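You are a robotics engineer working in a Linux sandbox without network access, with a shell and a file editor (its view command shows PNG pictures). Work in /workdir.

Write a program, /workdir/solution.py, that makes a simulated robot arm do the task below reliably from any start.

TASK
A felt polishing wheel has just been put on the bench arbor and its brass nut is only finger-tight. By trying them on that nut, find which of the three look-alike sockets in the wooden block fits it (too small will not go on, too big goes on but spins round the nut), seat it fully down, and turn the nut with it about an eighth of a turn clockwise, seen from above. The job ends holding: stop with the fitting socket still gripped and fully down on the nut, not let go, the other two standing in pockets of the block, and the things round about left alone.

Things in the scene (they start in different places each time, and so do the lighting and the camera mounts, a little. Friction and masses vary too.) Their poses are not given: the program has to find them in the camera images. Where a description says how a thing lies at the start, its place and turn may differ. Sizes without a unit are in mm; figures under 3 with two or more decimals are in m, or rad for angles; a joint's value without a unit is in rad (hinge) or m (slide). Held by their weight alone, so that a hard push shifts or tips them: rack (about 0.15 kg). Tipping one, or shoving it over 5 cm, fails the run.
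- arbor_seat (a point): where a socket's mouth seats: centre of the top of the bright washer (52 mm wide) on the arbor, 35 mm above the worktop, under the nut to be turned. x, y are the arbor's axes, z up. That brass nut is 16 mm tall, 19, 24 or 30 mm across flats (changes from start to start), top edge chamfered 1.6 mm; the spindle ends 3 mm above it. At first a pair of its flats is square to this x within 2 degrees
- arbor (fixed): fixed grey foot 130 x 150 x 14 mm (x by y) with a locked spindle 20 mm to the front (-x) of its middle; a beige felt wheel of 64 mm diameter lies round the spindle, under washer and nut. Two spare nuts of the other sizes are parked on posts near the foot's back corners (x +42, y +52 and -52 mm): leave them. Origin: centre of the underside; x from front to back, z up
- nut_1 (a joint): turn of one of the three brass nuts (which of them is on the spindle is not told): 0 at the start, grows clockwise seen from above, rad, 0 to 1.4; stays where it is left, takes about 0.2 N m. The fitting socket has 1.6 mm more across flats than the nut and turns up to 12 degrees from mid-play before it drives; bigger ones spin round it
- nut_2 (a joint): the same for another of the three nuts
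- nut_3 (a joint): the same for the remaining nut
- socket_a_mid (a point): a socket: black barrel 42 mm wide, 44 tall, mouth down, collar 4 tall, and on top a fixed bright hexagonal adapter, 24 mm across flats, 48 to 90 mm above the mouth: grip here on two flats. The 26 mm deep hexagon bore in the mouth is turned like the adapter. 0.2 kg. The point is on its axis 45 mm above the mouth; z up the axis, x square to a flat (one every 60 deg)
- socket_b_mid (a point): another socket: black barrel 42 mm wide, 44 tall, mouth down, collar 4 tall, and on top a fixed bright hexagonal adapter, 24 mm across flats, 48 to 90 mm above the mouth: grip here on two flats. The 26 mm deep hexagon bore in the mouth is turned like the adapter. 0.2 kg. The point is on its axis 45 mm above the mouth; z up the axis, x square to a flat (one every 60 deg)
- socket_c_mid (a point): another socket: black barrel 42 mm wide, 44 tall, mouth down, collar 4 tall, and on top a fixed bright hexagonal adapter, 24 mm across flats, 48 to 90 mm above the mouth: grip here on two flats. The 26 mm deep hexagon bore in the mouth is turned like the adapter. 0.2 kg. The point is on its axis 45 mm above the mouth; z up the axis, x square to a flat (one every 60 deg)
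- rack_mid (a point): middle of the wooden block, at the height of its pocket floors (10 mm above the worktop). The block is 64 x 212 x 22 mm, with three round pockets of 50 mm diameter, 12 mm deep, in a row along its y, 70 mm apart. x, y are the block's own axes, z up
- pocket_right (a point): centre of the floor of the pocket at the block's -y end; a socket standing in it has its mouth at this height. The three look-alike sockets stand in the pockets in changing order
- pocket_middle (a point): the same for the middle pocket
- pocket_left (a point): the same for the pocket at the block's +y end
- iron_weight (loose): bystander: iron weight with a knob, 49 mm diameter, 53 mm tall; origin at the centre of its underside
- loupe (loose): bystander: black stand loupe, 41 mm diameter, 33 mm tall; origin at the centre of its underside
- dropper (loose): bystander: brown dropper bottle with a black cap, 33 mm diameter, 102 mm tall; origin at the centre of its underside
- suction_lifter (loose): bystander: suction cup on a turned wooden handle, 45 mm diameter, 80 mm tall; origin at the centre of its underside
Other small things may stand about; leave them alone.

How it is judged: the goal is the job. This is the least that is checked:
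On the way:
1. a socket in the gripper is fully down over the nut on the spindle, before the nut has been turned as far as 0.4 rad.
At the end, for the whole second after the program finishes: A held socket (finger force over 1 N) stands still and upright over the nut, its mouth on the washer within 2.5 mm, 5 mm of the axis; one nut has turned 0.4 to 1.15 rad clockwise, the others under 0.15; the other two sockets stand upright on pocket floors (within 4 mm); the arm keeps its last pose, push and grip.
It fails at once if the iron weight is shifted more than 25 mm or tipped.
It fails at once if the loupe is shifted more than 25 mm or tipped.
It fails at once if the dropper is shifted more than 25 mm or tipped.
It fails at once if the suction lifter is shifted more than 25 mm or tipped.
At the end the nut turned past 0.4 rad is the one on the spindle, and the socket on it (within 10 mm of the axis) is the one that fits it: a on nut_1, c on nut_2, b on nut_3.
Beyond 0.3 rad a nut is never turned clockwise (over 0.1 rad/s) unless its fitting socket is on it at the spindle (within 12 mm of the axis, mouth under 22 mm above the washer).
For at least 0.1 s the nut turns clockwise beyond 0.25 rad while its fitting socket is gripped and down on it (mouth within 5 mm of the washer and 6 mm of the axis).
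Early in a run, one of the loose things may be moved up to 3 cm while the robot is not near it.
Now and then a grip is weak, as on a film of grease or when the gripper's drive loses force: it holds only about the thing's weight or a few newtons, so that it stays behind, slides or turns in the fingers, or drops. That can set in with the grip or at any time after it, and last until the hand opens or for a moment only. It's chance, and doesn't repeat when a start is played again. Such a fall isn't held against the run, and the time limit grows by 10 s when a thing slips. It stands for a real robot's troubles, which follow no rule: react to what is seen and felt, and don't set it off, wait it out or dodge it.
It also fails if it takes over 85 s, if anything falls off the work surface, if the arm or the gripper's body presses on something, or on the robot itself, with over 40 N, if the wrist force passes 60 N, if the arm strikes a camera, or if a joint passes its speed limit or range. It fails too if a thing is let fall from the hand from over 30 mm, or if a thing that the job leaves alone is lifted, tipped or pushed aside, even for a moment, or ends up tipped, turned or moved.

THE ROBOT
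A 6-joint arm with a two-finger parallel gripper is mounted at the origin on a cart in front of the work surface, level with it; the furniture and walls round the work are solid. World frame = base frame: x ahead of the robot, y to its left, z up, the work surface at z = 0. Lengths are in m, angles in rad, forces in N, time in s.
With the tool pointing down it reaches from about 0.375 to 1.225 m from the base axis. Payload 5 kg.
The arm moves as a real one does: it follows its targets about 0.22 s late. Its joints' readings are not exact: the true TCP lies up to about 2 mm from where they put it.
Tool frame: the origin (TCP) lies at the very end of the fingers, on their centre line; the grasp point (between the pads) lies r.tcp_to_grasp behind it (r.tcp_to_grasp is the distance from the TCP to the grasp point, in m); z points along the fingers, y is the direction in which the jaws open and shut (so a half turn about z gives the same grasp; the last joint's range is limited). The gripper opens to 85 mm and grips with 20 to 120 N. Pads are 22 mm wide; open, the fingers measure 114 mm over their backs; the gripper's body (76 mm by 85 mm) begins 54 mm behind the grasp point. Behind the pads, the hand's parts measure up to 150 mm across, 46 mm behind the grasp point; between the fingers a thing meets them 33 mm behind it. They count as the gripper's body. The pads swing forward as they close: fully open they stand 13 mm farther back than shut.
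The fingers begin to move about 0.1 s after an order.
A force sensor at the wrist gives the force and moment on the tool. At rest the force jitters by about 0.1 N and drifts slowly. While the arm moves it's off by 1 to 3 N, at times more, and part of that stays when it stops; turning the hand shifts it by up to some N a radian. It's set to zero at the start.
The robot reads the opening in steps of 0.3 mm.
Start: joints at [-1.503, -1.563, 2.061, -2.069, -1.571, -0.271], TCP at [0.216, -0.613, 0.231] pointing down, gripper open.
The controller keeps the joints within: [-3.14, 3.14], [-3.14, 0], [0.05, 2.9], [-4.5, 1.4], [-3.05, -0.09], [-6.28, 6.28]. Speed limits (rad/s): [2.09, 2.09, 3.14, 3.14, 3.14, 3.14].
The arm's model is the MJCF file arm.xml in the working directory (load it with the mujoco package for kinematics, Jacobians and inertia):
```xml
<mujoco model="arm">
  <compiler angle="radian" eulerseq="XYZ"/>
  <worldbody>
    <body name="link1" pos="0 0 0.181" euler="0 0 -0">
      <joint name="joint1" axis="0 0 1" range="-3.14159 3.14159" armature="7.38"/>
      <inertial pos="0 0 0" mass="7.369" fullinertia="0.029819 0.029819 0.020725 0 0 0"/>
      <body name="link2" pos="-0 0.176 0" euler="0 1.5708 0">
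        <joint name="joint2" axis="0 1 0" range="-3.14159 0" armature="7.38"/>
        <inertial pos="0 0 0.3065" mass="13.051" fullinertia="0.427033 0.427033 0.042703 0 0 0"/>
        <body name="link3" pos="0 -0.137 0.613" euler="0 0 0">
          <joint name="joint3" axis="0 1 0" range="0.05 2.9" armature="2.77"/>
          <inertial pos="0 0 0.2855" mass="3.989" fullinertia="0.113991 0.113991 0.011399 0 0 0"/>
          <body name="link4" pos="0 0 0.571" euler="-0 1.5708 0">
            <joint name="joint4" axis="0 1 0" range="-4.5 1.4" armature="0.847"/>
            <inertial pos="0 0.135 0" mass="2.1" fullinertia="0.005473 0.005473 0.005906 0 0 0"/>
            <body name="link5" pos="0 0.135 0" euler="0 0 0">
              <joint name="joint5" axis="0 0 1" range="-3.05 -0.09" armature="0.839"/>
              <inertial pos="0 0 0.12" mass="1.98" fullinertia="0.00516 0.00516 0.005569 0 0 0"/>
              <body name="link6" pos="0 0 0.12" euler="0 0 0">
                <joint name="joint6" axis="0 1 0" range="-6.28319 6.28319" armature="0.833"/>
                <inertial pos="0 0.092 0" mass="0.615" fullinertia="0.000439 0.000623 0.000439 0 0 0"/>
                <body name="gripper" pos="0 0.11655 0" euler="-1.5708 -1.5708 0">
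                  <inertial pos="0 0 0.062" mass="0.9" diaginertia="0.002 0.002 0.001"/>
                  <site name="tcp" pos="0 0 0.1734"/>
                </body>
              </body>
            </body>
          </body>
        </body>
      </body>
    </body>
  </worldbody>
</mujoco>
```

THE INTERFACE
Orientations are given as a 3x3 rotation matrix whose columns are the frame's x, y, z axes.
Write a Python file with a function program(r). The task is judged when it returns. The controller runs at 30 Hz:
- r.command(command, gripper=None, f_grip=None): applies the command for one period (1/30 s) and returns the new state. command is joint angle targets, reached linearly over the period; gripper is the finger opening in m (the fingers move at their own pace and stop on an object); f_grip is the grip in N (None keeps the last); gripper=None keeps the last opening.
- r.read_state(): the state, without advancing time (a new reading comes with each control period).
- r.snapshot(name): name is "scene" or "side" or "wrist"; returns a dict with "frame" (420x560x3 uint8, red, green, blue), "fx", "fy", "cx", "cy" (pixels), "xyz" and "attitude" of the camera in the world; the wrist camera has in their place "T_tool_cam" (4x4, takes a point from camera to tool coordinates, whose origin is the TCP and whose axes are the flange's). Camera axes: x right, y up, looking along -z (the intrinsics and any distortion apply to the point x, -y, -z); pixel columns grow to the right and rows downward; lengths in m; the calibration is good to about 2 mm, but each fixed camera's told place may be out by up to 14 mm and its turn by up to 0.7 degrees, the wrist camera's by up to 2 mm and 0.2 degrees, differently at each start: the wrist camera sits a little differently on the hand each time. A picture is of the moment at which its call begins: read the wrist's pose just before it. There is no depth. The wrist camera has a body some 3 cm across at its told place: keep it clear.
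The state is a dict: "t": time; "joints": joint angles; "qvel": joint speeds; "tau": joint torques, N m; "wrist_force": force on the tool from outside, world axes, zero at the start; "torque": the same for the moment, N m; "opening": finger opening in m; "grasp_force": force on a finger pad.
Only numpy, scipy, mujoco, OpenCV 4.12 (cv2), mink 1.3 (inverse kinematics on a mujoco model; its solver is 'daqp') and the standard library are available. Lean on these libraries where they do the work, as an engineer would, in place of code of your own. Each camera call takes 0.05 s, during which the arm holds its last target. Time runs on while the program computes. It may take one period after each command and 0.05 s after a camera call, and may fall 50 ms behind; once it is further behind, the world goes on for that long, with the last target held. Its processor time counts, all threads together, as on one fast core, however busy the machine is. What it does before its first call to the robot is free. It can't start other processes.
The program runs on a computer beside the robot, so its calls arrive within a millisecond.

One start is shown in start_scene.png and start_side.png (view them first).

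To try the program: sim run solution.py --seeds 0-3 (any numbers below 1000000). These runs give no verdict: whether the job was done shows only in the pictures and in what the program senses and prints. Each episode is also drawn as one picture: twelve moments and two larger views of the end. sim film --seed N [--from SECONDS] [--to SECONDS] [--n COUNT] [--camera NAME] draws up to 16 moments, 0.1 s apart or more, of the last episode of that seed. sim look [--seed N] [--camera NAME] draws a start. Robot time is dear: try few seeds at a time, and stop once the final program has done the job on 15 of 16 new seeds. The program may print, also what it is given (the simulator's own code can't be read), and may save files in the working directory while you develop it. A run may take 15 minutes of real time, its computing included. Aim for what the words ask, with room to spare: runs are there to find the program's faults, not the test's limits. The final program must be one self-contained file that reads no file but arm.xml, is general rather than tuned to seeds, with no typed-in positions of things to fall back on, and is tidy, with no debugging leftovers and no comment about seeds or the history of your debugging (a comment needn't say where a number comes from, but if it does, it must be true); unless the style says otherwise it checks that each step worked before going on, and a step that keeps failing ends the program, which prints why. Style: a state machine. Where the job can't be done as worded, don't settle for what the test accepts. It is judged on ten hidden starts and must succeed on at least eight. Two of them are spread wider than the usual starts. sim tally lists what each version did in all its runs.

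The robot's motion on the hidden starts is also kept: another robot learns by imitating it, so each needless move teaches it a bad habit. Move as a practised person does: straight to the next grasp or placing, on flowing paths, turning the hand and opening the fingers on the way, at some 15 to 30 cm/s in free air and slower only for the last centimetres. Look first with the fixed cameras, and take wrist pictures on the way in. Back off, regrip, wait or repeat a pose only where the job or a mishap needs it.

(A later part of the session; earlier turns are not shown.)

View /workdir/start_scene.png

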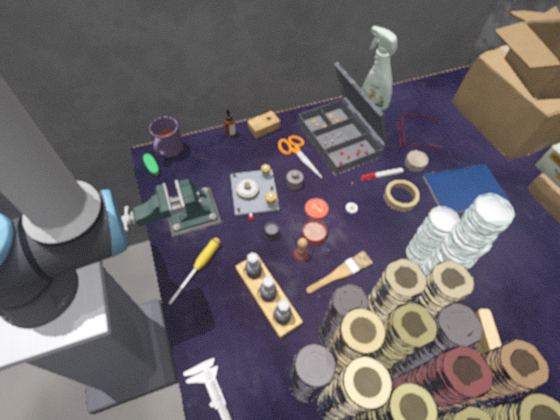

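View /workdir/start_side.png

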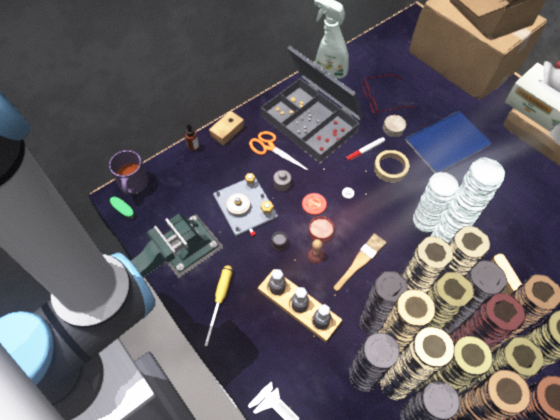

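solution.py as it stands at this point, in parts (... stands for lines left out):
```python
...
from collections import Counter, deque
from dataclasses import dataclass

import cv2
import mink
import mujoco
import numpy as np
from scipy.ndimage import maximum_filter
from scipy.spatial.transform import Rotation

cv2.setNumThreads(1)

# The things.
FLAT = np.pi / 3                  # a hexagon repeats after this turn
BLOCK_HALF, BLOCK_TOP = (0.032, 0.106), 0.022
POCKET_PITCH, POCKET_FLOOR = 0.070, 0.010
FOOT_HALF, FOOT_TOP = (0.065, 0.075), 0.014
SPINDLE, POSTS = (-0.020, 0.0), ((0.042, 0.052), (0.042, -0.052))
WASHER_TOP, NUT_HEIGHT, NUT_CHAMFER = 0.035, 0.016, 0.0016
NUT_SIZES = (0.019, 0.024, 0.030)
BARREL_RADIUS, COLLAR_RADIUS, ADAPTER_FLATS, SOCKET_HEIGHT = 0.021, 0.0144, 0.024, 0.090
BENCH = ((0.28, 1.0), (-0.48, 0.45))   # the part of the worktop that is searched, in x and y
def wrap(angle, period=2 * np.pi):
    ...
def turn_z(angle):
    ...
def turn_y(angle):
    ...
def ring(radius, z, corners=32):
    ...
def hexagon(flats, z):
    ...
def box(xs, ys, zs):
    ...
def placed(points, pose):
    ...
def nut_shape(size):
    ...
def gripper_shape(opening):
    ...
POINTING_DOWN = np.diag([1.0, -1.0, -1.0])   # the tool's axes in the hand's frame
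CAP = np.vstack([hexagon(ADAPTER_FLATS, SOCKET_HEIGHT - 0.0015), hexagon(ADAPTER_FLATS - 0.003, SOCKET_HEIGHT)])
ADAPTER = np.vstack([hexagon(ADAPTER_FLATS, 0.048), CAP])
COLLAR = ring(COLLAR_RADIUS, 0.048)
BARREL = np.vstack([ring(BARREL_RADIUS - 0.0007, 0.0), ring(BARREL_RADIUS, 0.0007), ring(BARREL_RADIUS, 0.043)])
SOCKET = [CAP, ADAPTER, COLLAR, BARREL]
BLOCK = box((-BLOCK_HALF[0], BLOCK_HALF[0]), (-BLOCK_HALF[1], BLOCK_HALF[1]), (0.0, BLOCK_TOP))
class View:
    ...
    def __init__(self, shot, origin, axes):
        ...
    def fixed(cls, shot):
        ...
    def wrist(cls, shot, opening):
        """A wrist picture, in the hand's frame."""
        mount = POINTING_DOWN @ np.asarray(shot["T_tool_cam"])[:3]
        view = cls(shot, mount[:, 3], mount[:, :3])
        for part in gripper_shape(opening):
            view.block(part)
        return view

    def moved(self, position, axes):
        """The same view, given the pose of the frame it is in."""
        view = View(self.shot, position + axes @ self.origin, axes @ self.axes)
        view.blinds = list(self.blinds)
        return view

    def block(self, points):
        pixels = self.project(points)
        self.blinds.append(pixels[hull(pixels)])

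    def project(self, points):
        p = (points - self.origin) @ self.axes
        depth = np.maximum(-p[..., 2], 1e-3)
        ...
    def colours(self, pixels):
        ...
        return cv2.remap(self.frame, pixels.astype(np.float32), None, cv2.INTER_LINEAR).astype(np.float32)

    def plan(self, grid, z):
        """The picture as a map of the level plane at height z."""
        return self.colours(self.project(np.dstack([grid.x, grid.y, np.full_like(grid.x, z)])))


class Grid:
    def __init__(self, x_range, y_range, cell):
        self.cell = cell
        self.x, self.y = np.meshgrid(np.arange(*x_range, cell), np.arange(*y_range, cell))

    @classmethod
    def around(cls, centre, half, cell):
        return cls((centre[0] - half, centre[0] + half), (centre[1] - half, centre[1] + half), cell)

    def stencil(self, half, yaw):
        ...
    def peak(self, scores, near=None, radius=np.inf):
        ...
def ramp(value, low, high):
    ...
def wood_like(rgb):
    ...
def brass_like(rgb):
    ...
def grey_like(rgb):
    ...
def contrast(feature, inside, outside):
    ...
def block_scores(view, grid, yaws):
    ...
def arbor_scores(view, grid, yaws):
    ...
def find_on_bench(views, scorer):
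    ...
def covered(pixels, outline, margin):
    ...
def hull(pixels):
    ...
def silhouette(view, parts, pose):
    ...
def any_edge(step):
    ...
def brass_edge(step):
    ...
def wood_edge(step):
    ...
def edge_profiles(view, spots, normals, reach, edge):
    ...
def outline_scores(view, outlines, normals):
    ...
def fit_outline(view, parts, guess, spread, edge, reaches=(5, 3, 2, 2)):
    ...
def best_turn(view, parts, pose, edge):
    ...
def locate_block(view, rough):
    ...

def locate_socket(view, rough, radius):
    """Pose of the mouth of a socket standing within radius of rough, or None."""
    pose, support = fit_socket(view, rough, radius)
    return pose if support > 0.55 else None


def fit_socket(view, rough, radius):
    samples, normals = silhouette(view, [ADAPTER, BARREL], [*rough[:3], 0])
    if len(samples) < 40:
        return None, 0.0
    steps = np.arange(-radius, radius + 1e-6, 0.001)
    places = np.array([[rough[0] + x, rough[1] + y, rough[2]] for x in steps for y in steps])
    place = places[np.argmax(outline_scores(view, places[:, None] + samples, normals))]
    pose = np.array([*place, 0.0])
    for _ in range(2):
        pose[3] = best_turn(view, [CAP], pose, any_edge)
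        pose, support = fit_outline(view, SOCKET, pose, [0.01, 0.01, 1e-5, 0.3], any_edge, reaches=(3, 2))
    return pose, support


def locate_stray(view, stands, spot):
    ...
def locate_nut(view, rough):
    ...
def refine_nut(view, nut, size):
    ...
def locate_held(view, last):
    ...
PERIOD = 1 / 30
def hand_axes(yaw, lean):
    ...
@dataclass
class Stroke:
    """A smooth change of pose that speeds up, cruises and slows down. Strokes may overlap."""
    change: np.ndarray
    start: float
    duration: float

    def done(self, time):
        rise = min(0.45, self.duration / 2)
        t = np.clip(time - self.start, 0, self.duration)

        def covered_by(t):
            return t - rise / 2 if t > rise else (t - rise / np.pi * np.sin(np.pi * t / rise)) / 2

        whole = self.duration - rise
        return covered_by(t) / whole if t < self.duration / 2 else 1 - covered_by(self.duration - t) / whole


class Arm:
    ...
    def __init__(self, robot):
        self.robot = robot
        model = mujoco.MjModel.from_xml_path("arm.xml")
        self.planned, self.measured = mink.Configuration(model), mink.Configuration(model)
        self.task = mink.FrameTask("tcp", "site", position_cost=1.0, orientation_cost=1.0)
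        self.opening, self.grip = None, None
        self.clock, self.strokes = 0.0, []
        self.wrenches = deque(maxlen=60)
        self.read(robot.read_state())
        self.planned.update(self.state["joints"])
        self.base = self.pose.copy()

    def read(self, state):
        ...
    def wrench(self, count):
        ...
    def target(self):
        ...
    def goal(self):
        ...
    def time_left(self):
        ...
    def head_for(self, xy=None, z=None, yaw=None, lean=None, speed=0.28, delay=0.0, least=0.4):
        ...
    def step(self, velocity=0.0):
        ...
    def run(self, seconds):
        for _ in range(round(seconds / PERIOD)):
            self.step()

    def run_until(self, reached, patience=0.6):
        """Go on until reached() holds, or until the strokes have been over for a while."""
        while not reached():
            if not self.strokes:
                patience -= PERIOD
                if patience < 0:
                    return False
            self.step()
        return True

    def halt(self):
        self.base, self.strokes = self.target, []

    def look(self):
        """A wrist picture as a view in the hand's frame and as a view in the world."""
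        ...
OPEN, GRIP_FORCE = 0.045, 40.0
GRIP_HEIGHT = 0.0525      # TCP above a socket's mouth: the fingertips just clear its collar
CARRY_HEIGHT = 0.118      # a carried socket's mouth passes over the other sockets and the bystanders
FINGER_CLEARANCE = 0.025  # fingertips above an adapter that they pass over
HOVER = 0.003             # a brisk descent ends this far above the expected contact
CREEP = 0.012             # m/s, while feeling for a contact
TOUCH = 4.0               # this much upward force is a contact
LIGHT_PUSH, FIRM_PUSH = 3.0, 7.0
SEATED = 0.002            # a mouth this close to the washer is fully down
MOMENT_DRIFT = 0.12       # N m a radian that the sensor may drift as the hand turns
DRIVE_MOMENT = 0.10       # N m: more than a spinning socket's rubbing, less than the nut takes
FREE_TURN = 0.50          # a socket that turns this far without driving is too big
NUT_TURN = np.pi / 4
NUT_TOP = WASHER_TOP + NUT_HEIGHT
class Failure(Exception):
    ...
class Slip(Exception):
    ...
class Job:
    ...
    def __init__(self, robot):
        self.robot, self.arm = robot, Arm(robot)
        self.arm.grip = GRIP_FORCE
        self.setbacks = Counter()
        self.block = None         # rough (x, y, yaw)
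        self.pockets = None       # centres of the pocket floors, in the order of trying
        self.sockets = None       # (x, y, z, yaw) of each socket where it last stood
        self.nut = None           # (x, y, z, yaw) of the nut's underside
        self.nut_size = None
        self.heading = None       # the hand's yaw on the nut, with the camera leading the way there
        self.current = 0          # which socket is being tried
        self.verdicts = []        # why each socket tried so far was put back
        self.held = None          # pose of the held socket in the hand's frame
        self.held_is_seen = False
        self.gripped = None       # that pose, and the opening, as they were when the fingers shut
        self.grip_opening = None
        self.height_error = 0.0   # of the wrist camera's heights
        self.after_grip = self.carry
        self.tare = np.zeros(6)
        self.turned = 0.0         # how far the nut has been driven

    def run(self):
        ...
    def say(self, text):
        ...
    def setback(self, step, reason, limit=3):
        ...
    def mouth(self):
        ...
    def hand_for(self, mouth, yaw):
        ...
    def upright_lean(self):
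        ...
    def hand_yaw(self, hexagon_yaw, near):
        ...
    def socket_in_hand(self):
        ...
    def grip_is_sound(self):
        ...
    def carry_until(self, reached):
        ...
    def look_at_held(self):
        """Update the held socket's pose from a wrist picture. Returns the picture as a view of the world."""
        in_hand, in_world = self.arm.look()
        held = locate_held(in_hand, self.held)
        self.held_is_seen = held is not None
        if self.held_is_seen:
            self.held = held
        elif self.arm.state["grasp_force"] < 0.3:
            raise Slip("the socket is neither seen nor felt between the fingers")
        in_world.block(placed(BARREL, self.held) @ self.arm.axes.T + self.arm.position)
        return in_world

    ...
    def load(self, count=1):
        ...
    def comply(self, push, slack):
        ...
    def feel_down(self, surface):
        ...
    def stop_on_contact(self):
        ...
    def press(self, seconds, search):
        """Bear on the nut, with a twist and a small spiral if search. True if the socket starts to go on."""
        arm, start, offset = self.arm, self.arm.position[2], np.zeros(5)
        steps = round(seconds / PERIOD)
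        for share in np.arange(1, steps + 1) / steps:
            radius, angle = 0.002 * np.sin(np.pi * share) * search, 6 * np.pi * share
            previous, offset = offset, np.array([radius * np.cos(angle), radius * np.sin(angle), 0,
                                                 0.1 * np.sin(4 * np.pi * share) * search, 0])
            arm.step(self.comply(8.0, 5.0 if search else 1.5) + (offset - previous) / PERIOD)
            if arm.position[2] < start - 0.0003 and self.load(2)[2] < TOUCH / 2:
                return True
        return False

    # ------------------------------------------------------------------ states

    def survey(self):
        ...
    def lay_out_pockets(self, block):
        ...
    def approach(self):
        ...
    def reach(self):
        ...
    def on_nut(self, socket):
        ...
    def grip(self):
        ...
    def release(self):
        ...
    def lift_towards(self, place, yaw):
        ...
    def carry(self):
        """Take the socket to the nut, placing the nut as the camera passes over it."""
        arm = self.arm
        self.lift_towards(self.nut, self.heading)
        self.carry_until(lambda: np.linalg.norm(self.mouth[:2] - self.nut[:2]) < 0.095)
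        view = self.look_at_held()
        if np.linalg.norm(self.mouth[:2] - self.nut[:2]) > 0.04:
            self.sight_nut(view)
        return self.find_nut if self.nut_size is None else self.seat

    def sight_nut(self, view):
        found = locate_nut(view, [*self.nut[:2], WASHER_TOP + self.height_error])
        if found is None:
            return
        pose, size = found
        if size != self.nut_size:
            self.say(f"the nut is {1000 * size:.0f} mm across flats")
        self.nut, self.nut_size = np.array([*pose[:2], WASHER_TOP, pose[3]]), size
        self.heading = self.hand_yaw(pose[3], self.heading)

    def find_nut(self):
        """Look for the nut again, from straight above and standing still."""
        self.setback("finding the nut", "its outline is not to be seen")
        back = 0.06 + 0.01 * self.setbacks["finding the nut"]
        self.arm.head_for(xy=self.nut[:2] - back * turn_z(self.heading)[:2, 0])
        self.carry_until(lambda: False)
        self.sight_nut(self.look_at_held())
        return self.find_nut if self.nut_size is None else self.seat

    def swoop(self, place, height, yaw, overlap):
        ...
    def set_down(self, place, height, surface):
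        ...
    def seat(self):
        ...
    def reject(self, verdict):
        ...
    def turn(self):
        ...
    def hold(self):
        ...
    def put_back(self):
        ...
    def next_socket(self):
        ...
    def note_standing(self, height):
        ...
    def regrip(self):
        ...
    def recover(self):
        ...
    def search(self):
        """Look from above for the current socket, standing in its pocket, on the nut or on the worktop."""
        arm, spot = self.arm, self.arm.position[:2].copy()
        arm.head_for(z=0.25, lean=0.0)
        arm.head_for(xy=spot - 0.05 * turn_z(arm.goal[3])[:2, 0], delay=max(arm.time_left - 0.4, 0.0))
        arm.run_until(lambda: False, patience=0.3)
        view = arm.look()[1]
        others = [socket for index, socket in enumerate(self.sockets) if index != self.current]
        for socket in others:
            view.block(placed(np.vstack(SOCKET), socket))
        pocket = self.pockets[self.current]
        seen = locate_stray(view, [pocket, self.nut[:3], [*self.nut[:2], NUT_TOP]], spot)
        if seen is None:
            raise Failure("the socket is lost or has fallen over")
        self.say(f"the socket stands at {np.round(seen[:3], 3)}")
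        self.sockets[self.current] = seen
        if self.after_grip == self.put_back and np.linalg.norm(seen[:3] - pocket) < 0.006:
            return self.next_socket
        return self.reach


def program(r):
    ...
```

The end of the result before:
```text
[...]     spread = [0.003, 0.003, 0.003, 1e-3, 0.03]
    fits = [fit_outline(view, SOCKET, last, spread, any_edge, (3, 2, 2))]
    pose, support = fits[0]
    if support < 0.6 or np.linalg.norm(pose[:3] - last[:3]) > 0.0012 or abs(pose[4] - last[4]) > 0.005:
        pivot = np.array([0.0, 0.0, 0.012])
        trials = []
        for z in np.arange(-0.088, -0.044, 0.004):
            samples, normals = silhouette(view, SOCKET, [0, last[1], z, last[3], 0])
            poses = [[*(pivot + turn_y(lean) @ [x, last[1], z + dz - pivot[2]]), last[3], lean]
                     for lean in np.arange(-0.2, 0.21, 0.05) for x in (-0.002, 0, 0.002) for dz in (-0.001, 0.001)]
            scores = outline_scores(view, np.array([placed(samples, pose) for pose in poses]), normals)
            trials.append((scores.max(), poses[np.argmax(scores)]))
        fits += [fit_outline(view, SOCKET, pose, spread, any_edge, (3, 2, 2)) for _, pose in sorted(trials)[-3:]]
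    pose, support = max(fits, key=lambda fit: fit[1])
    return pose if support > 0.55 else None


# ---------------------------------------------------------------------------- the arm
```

```bash
cd /workdir; python - <<'E'
s=open('solution.py').read()
def sub(a,b):
    global s
    assert a in s,a
    s=s.replace(a,b)
sub("from scipy.spatial.transform import Rotation\n","")
sub('''camera passes over it."""
        arm = self.arm
''','''camera passes over it."""
''')
sub("view.block(","view.hide(");sub("in_world.block(","in_world.hide(")
sub("    def block(self, points):\n",'    def hide(self, points):\n        """Leave out of all fits what lies behind a convex body."""\n')
sub('''        self.held_is_seen = False
        self.gripped = None       # that pose, and the opening, as they were when the fingers shut
        self.grip_opening = None
        self.height_error = 0.0   # of the wrist camera's heights
        self.after_grip = self.carry
        self.tare = np.zeros(6)
''','''        self.held_is_seen = False
        self.gripped = None       # the held socket's pose when the fingers shut
        self.grip_opening = None  # the opening when the fingers shut
        self.height_error = 0.0   # by how much the wrist camera overstates heights
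        self.tare = np.zeros(6)   # the wrist sensor's reading without contact
        self.after_grip = self.carry
''')
sub("        self.carry_until(lambda: False)\n","        self.arm.come_to_rest()\n")
sub("        arm.run_until(lambda: False, patience=0.3)\n","        arm.come_to_rest()\n")
sub('''                    return False
            self.step()
        return True

    def halt(self):
''','''                    return
            self.step()

    def come_to_rest(self):
        self.run(self.time_left + 0.4)

    def halt(self):
        """Drop what is left of the strokes."""
''')
sub("    def done(self, time):\n",'    def done(self, time):\n        """The share of the change made by this time."""\n')
sub("def fit_socket(view, rough, radius):\n",'def fit_socket(view, rough, radius):\n    """The best pose for a socket standing within radius of rough, and how well the picture supports it."""\n')
sub("class Grid:\n",'class Grid:\n    """Square cells over a part of a level plane."""\n\n')
sub("    def sight_nut(self, view):\n",'    def sight_nut(self, view):\n        """Note the nut\'s pose and size if the view shows it."""\n')
sub("deque(maxlen=60)","deque(maxlen=10)")
open('solution.py','w').write(s)
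E
python -m pyflakes solution.py; sim run solution.py --seeds 2000-2007
```

```text
seed 2000: ran (23.23 s, 0.08 s of it while the program computed)
  peaks (forces smoothed over 0.04 s; joint_speed as a share of its limit): {'wrist_N': 23.21, 'joint_speed': 0.32}
  printed:
      5.8 s  the nut is 19 mm across flats
      8.5 s  socket 1 stops 0.2 mm above the washer
      9.8 s  socket 1 is too big
     19.3 s  socket 2 stops 0.1 mm above the washer
     21.3 s  socket 2 drives the nut at 0.17 N m after 0.24 rad of play
     21.9 s  done: nut turned about 0.78 rad, mouth 0.2 mm above the washer, 0.1 mm off the axis, grip 40 N
seed 2001: ran (19.97 s, 0.27 s of it while the program computed)
  peaks (forces smoothed over 0.04 s; joint_speed as a share of its limit): {'wrist_N': 51.75, 'joint_speed': 0.7}
  printed:
      6.1 s  finding the nut: its outline is not to be seen
      7.1 s  the nut is 19 mm across flats
      9.9 s  socket 1 stops 0.6 mm above the washer
      9.9 s  regripping
     12.3 s  socket 1 is too big
     15.2 s  putting a socket back: it stops above the pocket's floor
     16.7 s  putting a socket back: it stops above the pocket's floor
     16.7 s  regripping
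     16.9 s  reaching for a socket: it is not where it should be
    giving up: the socket is lost or has fallen over
seed 2002: ran (32.32 s, 0.17 s of it while the program computed)
  peaks (forces smoothed over 0.04 s; joint_speed as a share of its limit): {'wrist_N': 20.48, 'joint_speed': 0.43}
  printed:
      5.9 s  the nut is 24 mm across flats
      8.7 s  socket 1 stops 0.1 mm above the washer
      9.9 s  socket 1 is too big
     18.6 s  socket 2 stops 14.6 mm above the washer
     18.6 s  socket 2 is too small
     28.5 s  socket 3 stops -0.2 mm above the washer
     30.4 s  socket 3 drives the nut at 0.23 N m after 0.16 rad of play
     31.0 s  done: nut turned about 0.78 rad, mouth -0.2 mm above the washer, 0.9 mm off the axis, grip 40 N
seed 2003: ran (12.52 s, 0.15 s of it while the program computed)
  peaks (forces smoothed over 0.04 s; joint_speed as a share of its limit): {'wrist_N': 15.22, 'joint_speed': 0.29}
  printed:
      5.8 s  the nut is 19 mm across flats
      8.6 s  socket 1 stops 0.3 mm above the washer
     10.6 s  socket 1 drives the nut at 0.25 N m after 0.24 rad of play
     11.2 s  done: nut turned about 0.78 rad, mouth 0.5 mm above the washer, 1.2 mm off the axis, grip 40 N
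seed 2004: ran (12.65 s, 0.12 s of it while the program computed)
  peaks (forces smoothed over 0.04 s; joint_speed as a share of its limit): {'wrist_N': 12.88, 'joint_speed': 0.32}
  printed:
      6.1 s  the nut is 30 mm across flats
      8.9 s  socket 1 stops 0.1 mm above the washer
     10.7 s  socket 1 drives the nut at 0.17 N m after 0.12 rad of play
     11.3 s  done: nut turned about 0.78 rad, mouth 0.3 mm above the washer, 0.8 mm off the axis, grip 40 N
seed 2005: ran (12.16 s, 0.12 s of it while the program computed)
  peaks (forces smoothed over 0.04 s; joint_speed as a share of its limit): {'wrist_N': 17.71, 'joint_speed': 0.33}
  printed:
      5.7 s  the nut is 30 mm across flats
      8.4 s  socket 1 stops 0.7 mm above the washer
     10.2 s  socket 1 drives the nut at 0.22 N m after 0.12 rad of play
     10.8 s  done: nut turned about 0.78 rad, mouth 0.6 mm above the washer, 1.3 mm off the axis, grip 41 N
seed 2006: ran (31.99 s, 0.14 s of it while the program computed)
  peaks (forces smoothed over 0.04 s; joint_speed as a share of its limit): {'wrist_N': 20.29, 'joint_speed': 0.33}
  printed:
      5.7 s  the nut is 24 mm across flats
      7.7 s  socket 1 stops 15.0 mm above the washer
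      7.7 s  socket 1 is too small
     17.1 s  socket 2 stops 0.1 mm above the washer
     18.4 s  socket 2 is too big
     28.2 s  socket 3 stops -0.0 mm above the washer
     30.0 s  socket 3 drives the nut at 0.23 N m after 0.18 rad of play
     30.6 s  done: nut turned about 0.78 rad, mouth -0.6 mm above the washer, 1.3 mm off the axis, grip 40 N
seed 2007: ran (21.65 s, 0.15 s of it while the program computed)
  peaks (forces smoothed over 0.04 s; joint_speed as a share of its limit): {'wrist_N': 22.97, 'joint_speed': 0.34}
  printed:
      5.8 s  the nut is 24 mm across flats
      7.8 s  socket 1 stops 15.1 mm above the washer
      7.8 s  socket 1 is too small
     17.8 s  socket 2 stops 0.3 mm above the washer
     19.7 s  socket 2 drives the nut at 0.24 N m after 0.18 rad of play
     20.3 s  done: nut turned about 0.78 rad, mouth 0.6 mm above the washer, 1.6 mm off the axis, grip 41 N
seed 2000 drawn, picture: /workdir/pics/film_43_2000.png
seed 2001 drawn, picture: /workdir/pics/film_43_2001.png
seed 2002 drawn, picture: /workdir/pics/film_43_2002.png
seed 2003 drawn, picture: /workdir/pics/film_43_2003.png
seed 2004 drawn, picture: /workdir/pics/film_43_2004.png
seed 2005 drawn, picture: /workdir/pics/film_43_2005.png
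seed 2006 drawn, picture: /workdir/pics/film_43_2006.png
seed 2007 drawn, picture: /workdir/pics/film_43_2007.png
8 run
```

View /workdir/pics/film_43_2001.png

```bash
cd /workdir; sim film --seed 2001 --from 3 --to 18 --n 16 --camera wrist
```

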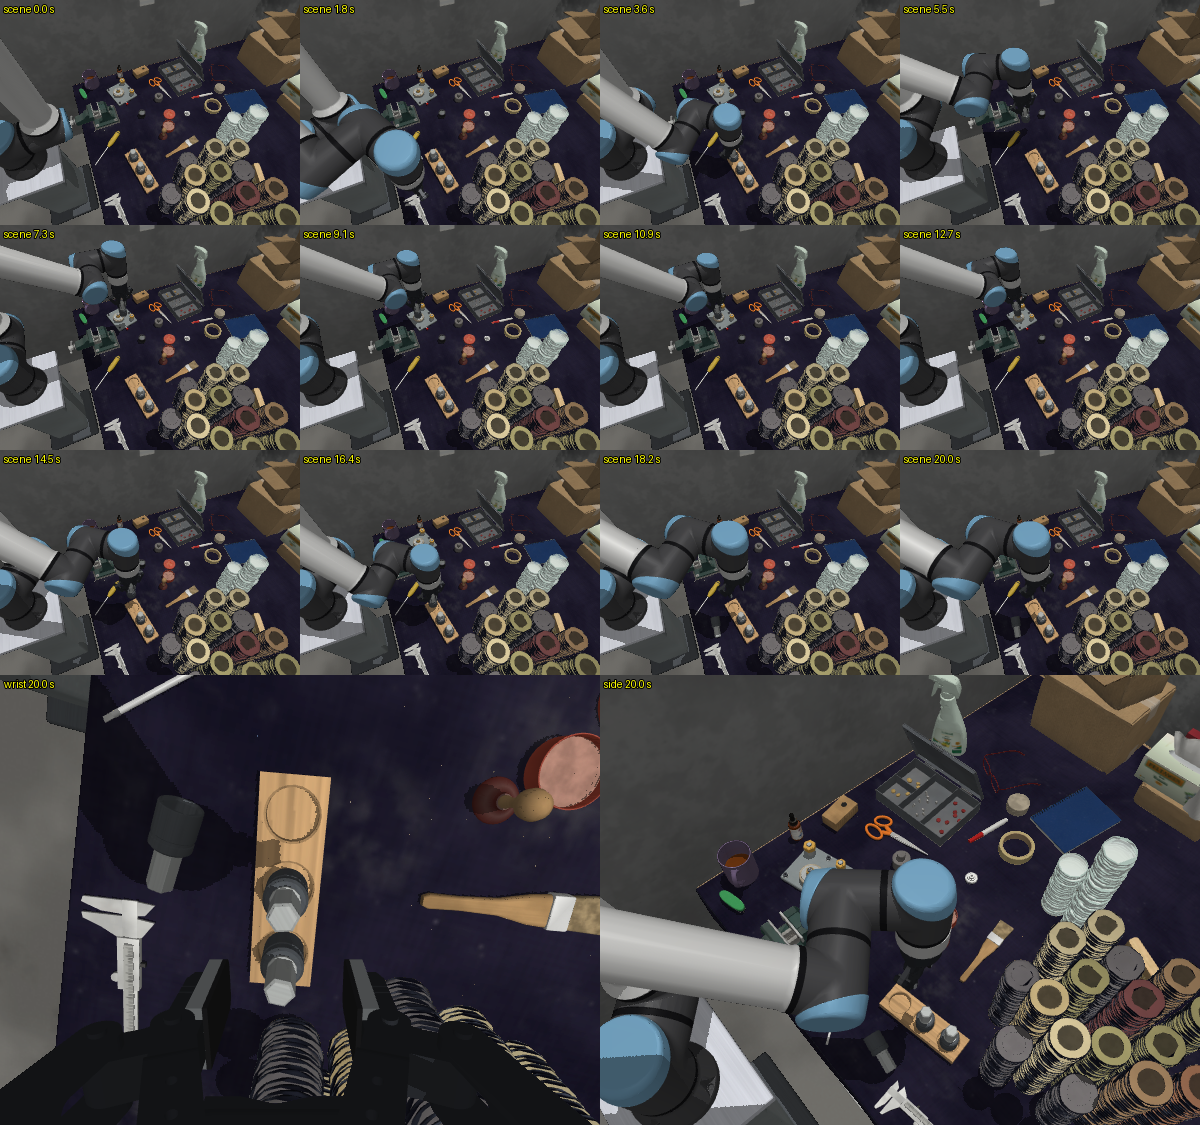

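```text
picture: /workdir/pics/part_0_2001.png
```

View /workdir/pics/part_0_2001.png

```bash
cd /workdir; cp pics/part_0_2001.png keep.png; sim film --seed 2001 --from 14.3 --to 17.3 --n 16 --camera wrist; cat solution.py rec.py > dev.py;  sim run dev.py --seeds 2001
```

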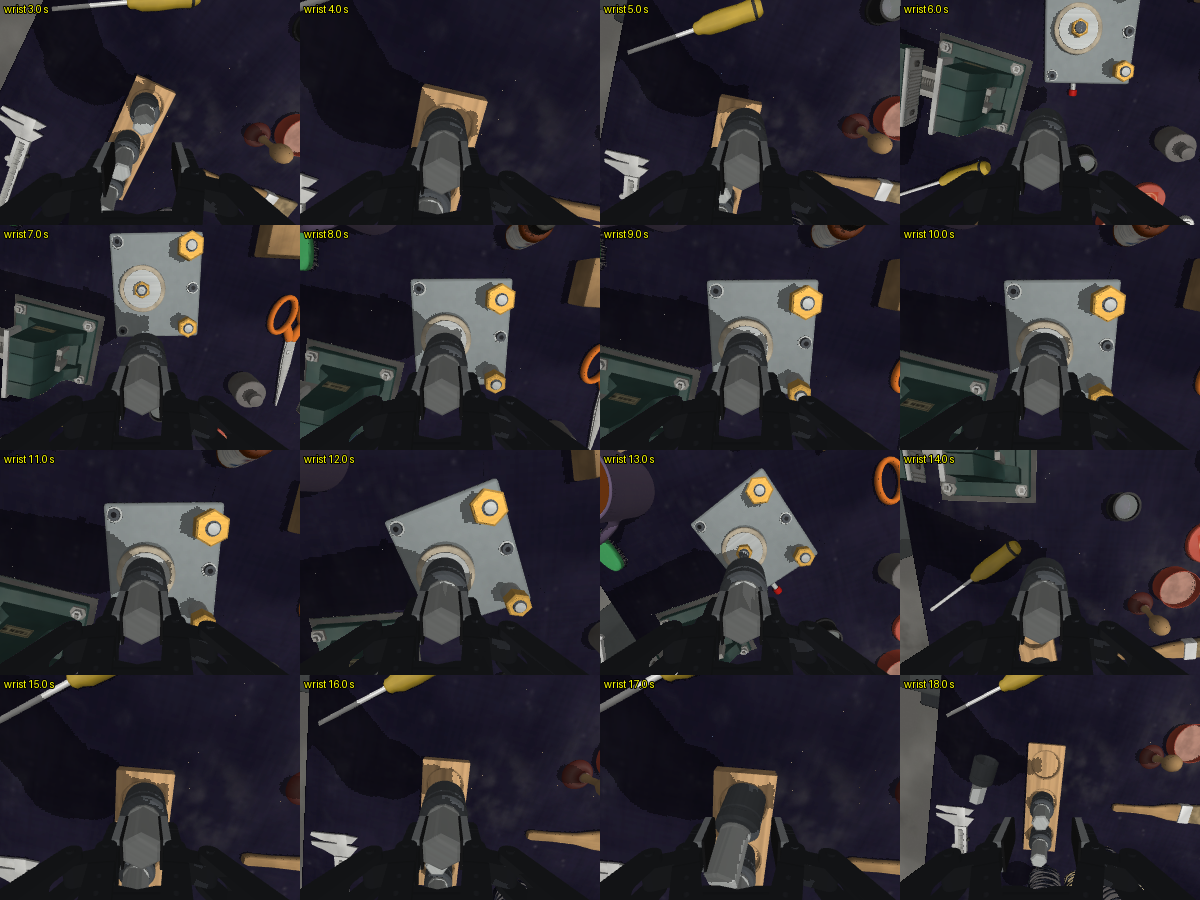

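```text
picture: /workdir/pics/part_1_2001.png
seed 2001: ran (17.69 s, 0.24 s of it while the program computed)
  peaks (forces smoothed over 0.04 s; joint_speed as a share of its limit): {'wrist_N': 52.21, 'joint_speed': 0.7}
  printed:
      6.1 s  the nut is 19 mm across flats
      8.7 s  socket 1 stops 0.4 mm above the washer
     10.0 s  socket 1 is too big
     12.9 s  putting a socket back: it stops above the pocket's floor
     14.4 s  putting a socket back: it stops above the pocket's floor
     14.4 s  regripping
     14.7 s  reaching for a socket: it is not where it should be
    giving up: the socket is lost or has fallen over
    saved d/r_0.43053.pkl
    held z [-0.6, -0.6, -0.5, -0.5, -0.5, -0.8, -1.0, -0.3, -0.1, -0.1, 0.7]
    held x [-0.5, -0.6, -0.5, -0.5, -0.5, -0.6, -0.7, 0.5, 1.6, 1.6, 3.9] y 0.0014
    lean [3, 4, 4, 4, 3, 2, 3, -11, -24, -25, -53]
seed 2001 drawn, picture: /workdir/pics/film_44_2001.png
1 run
```

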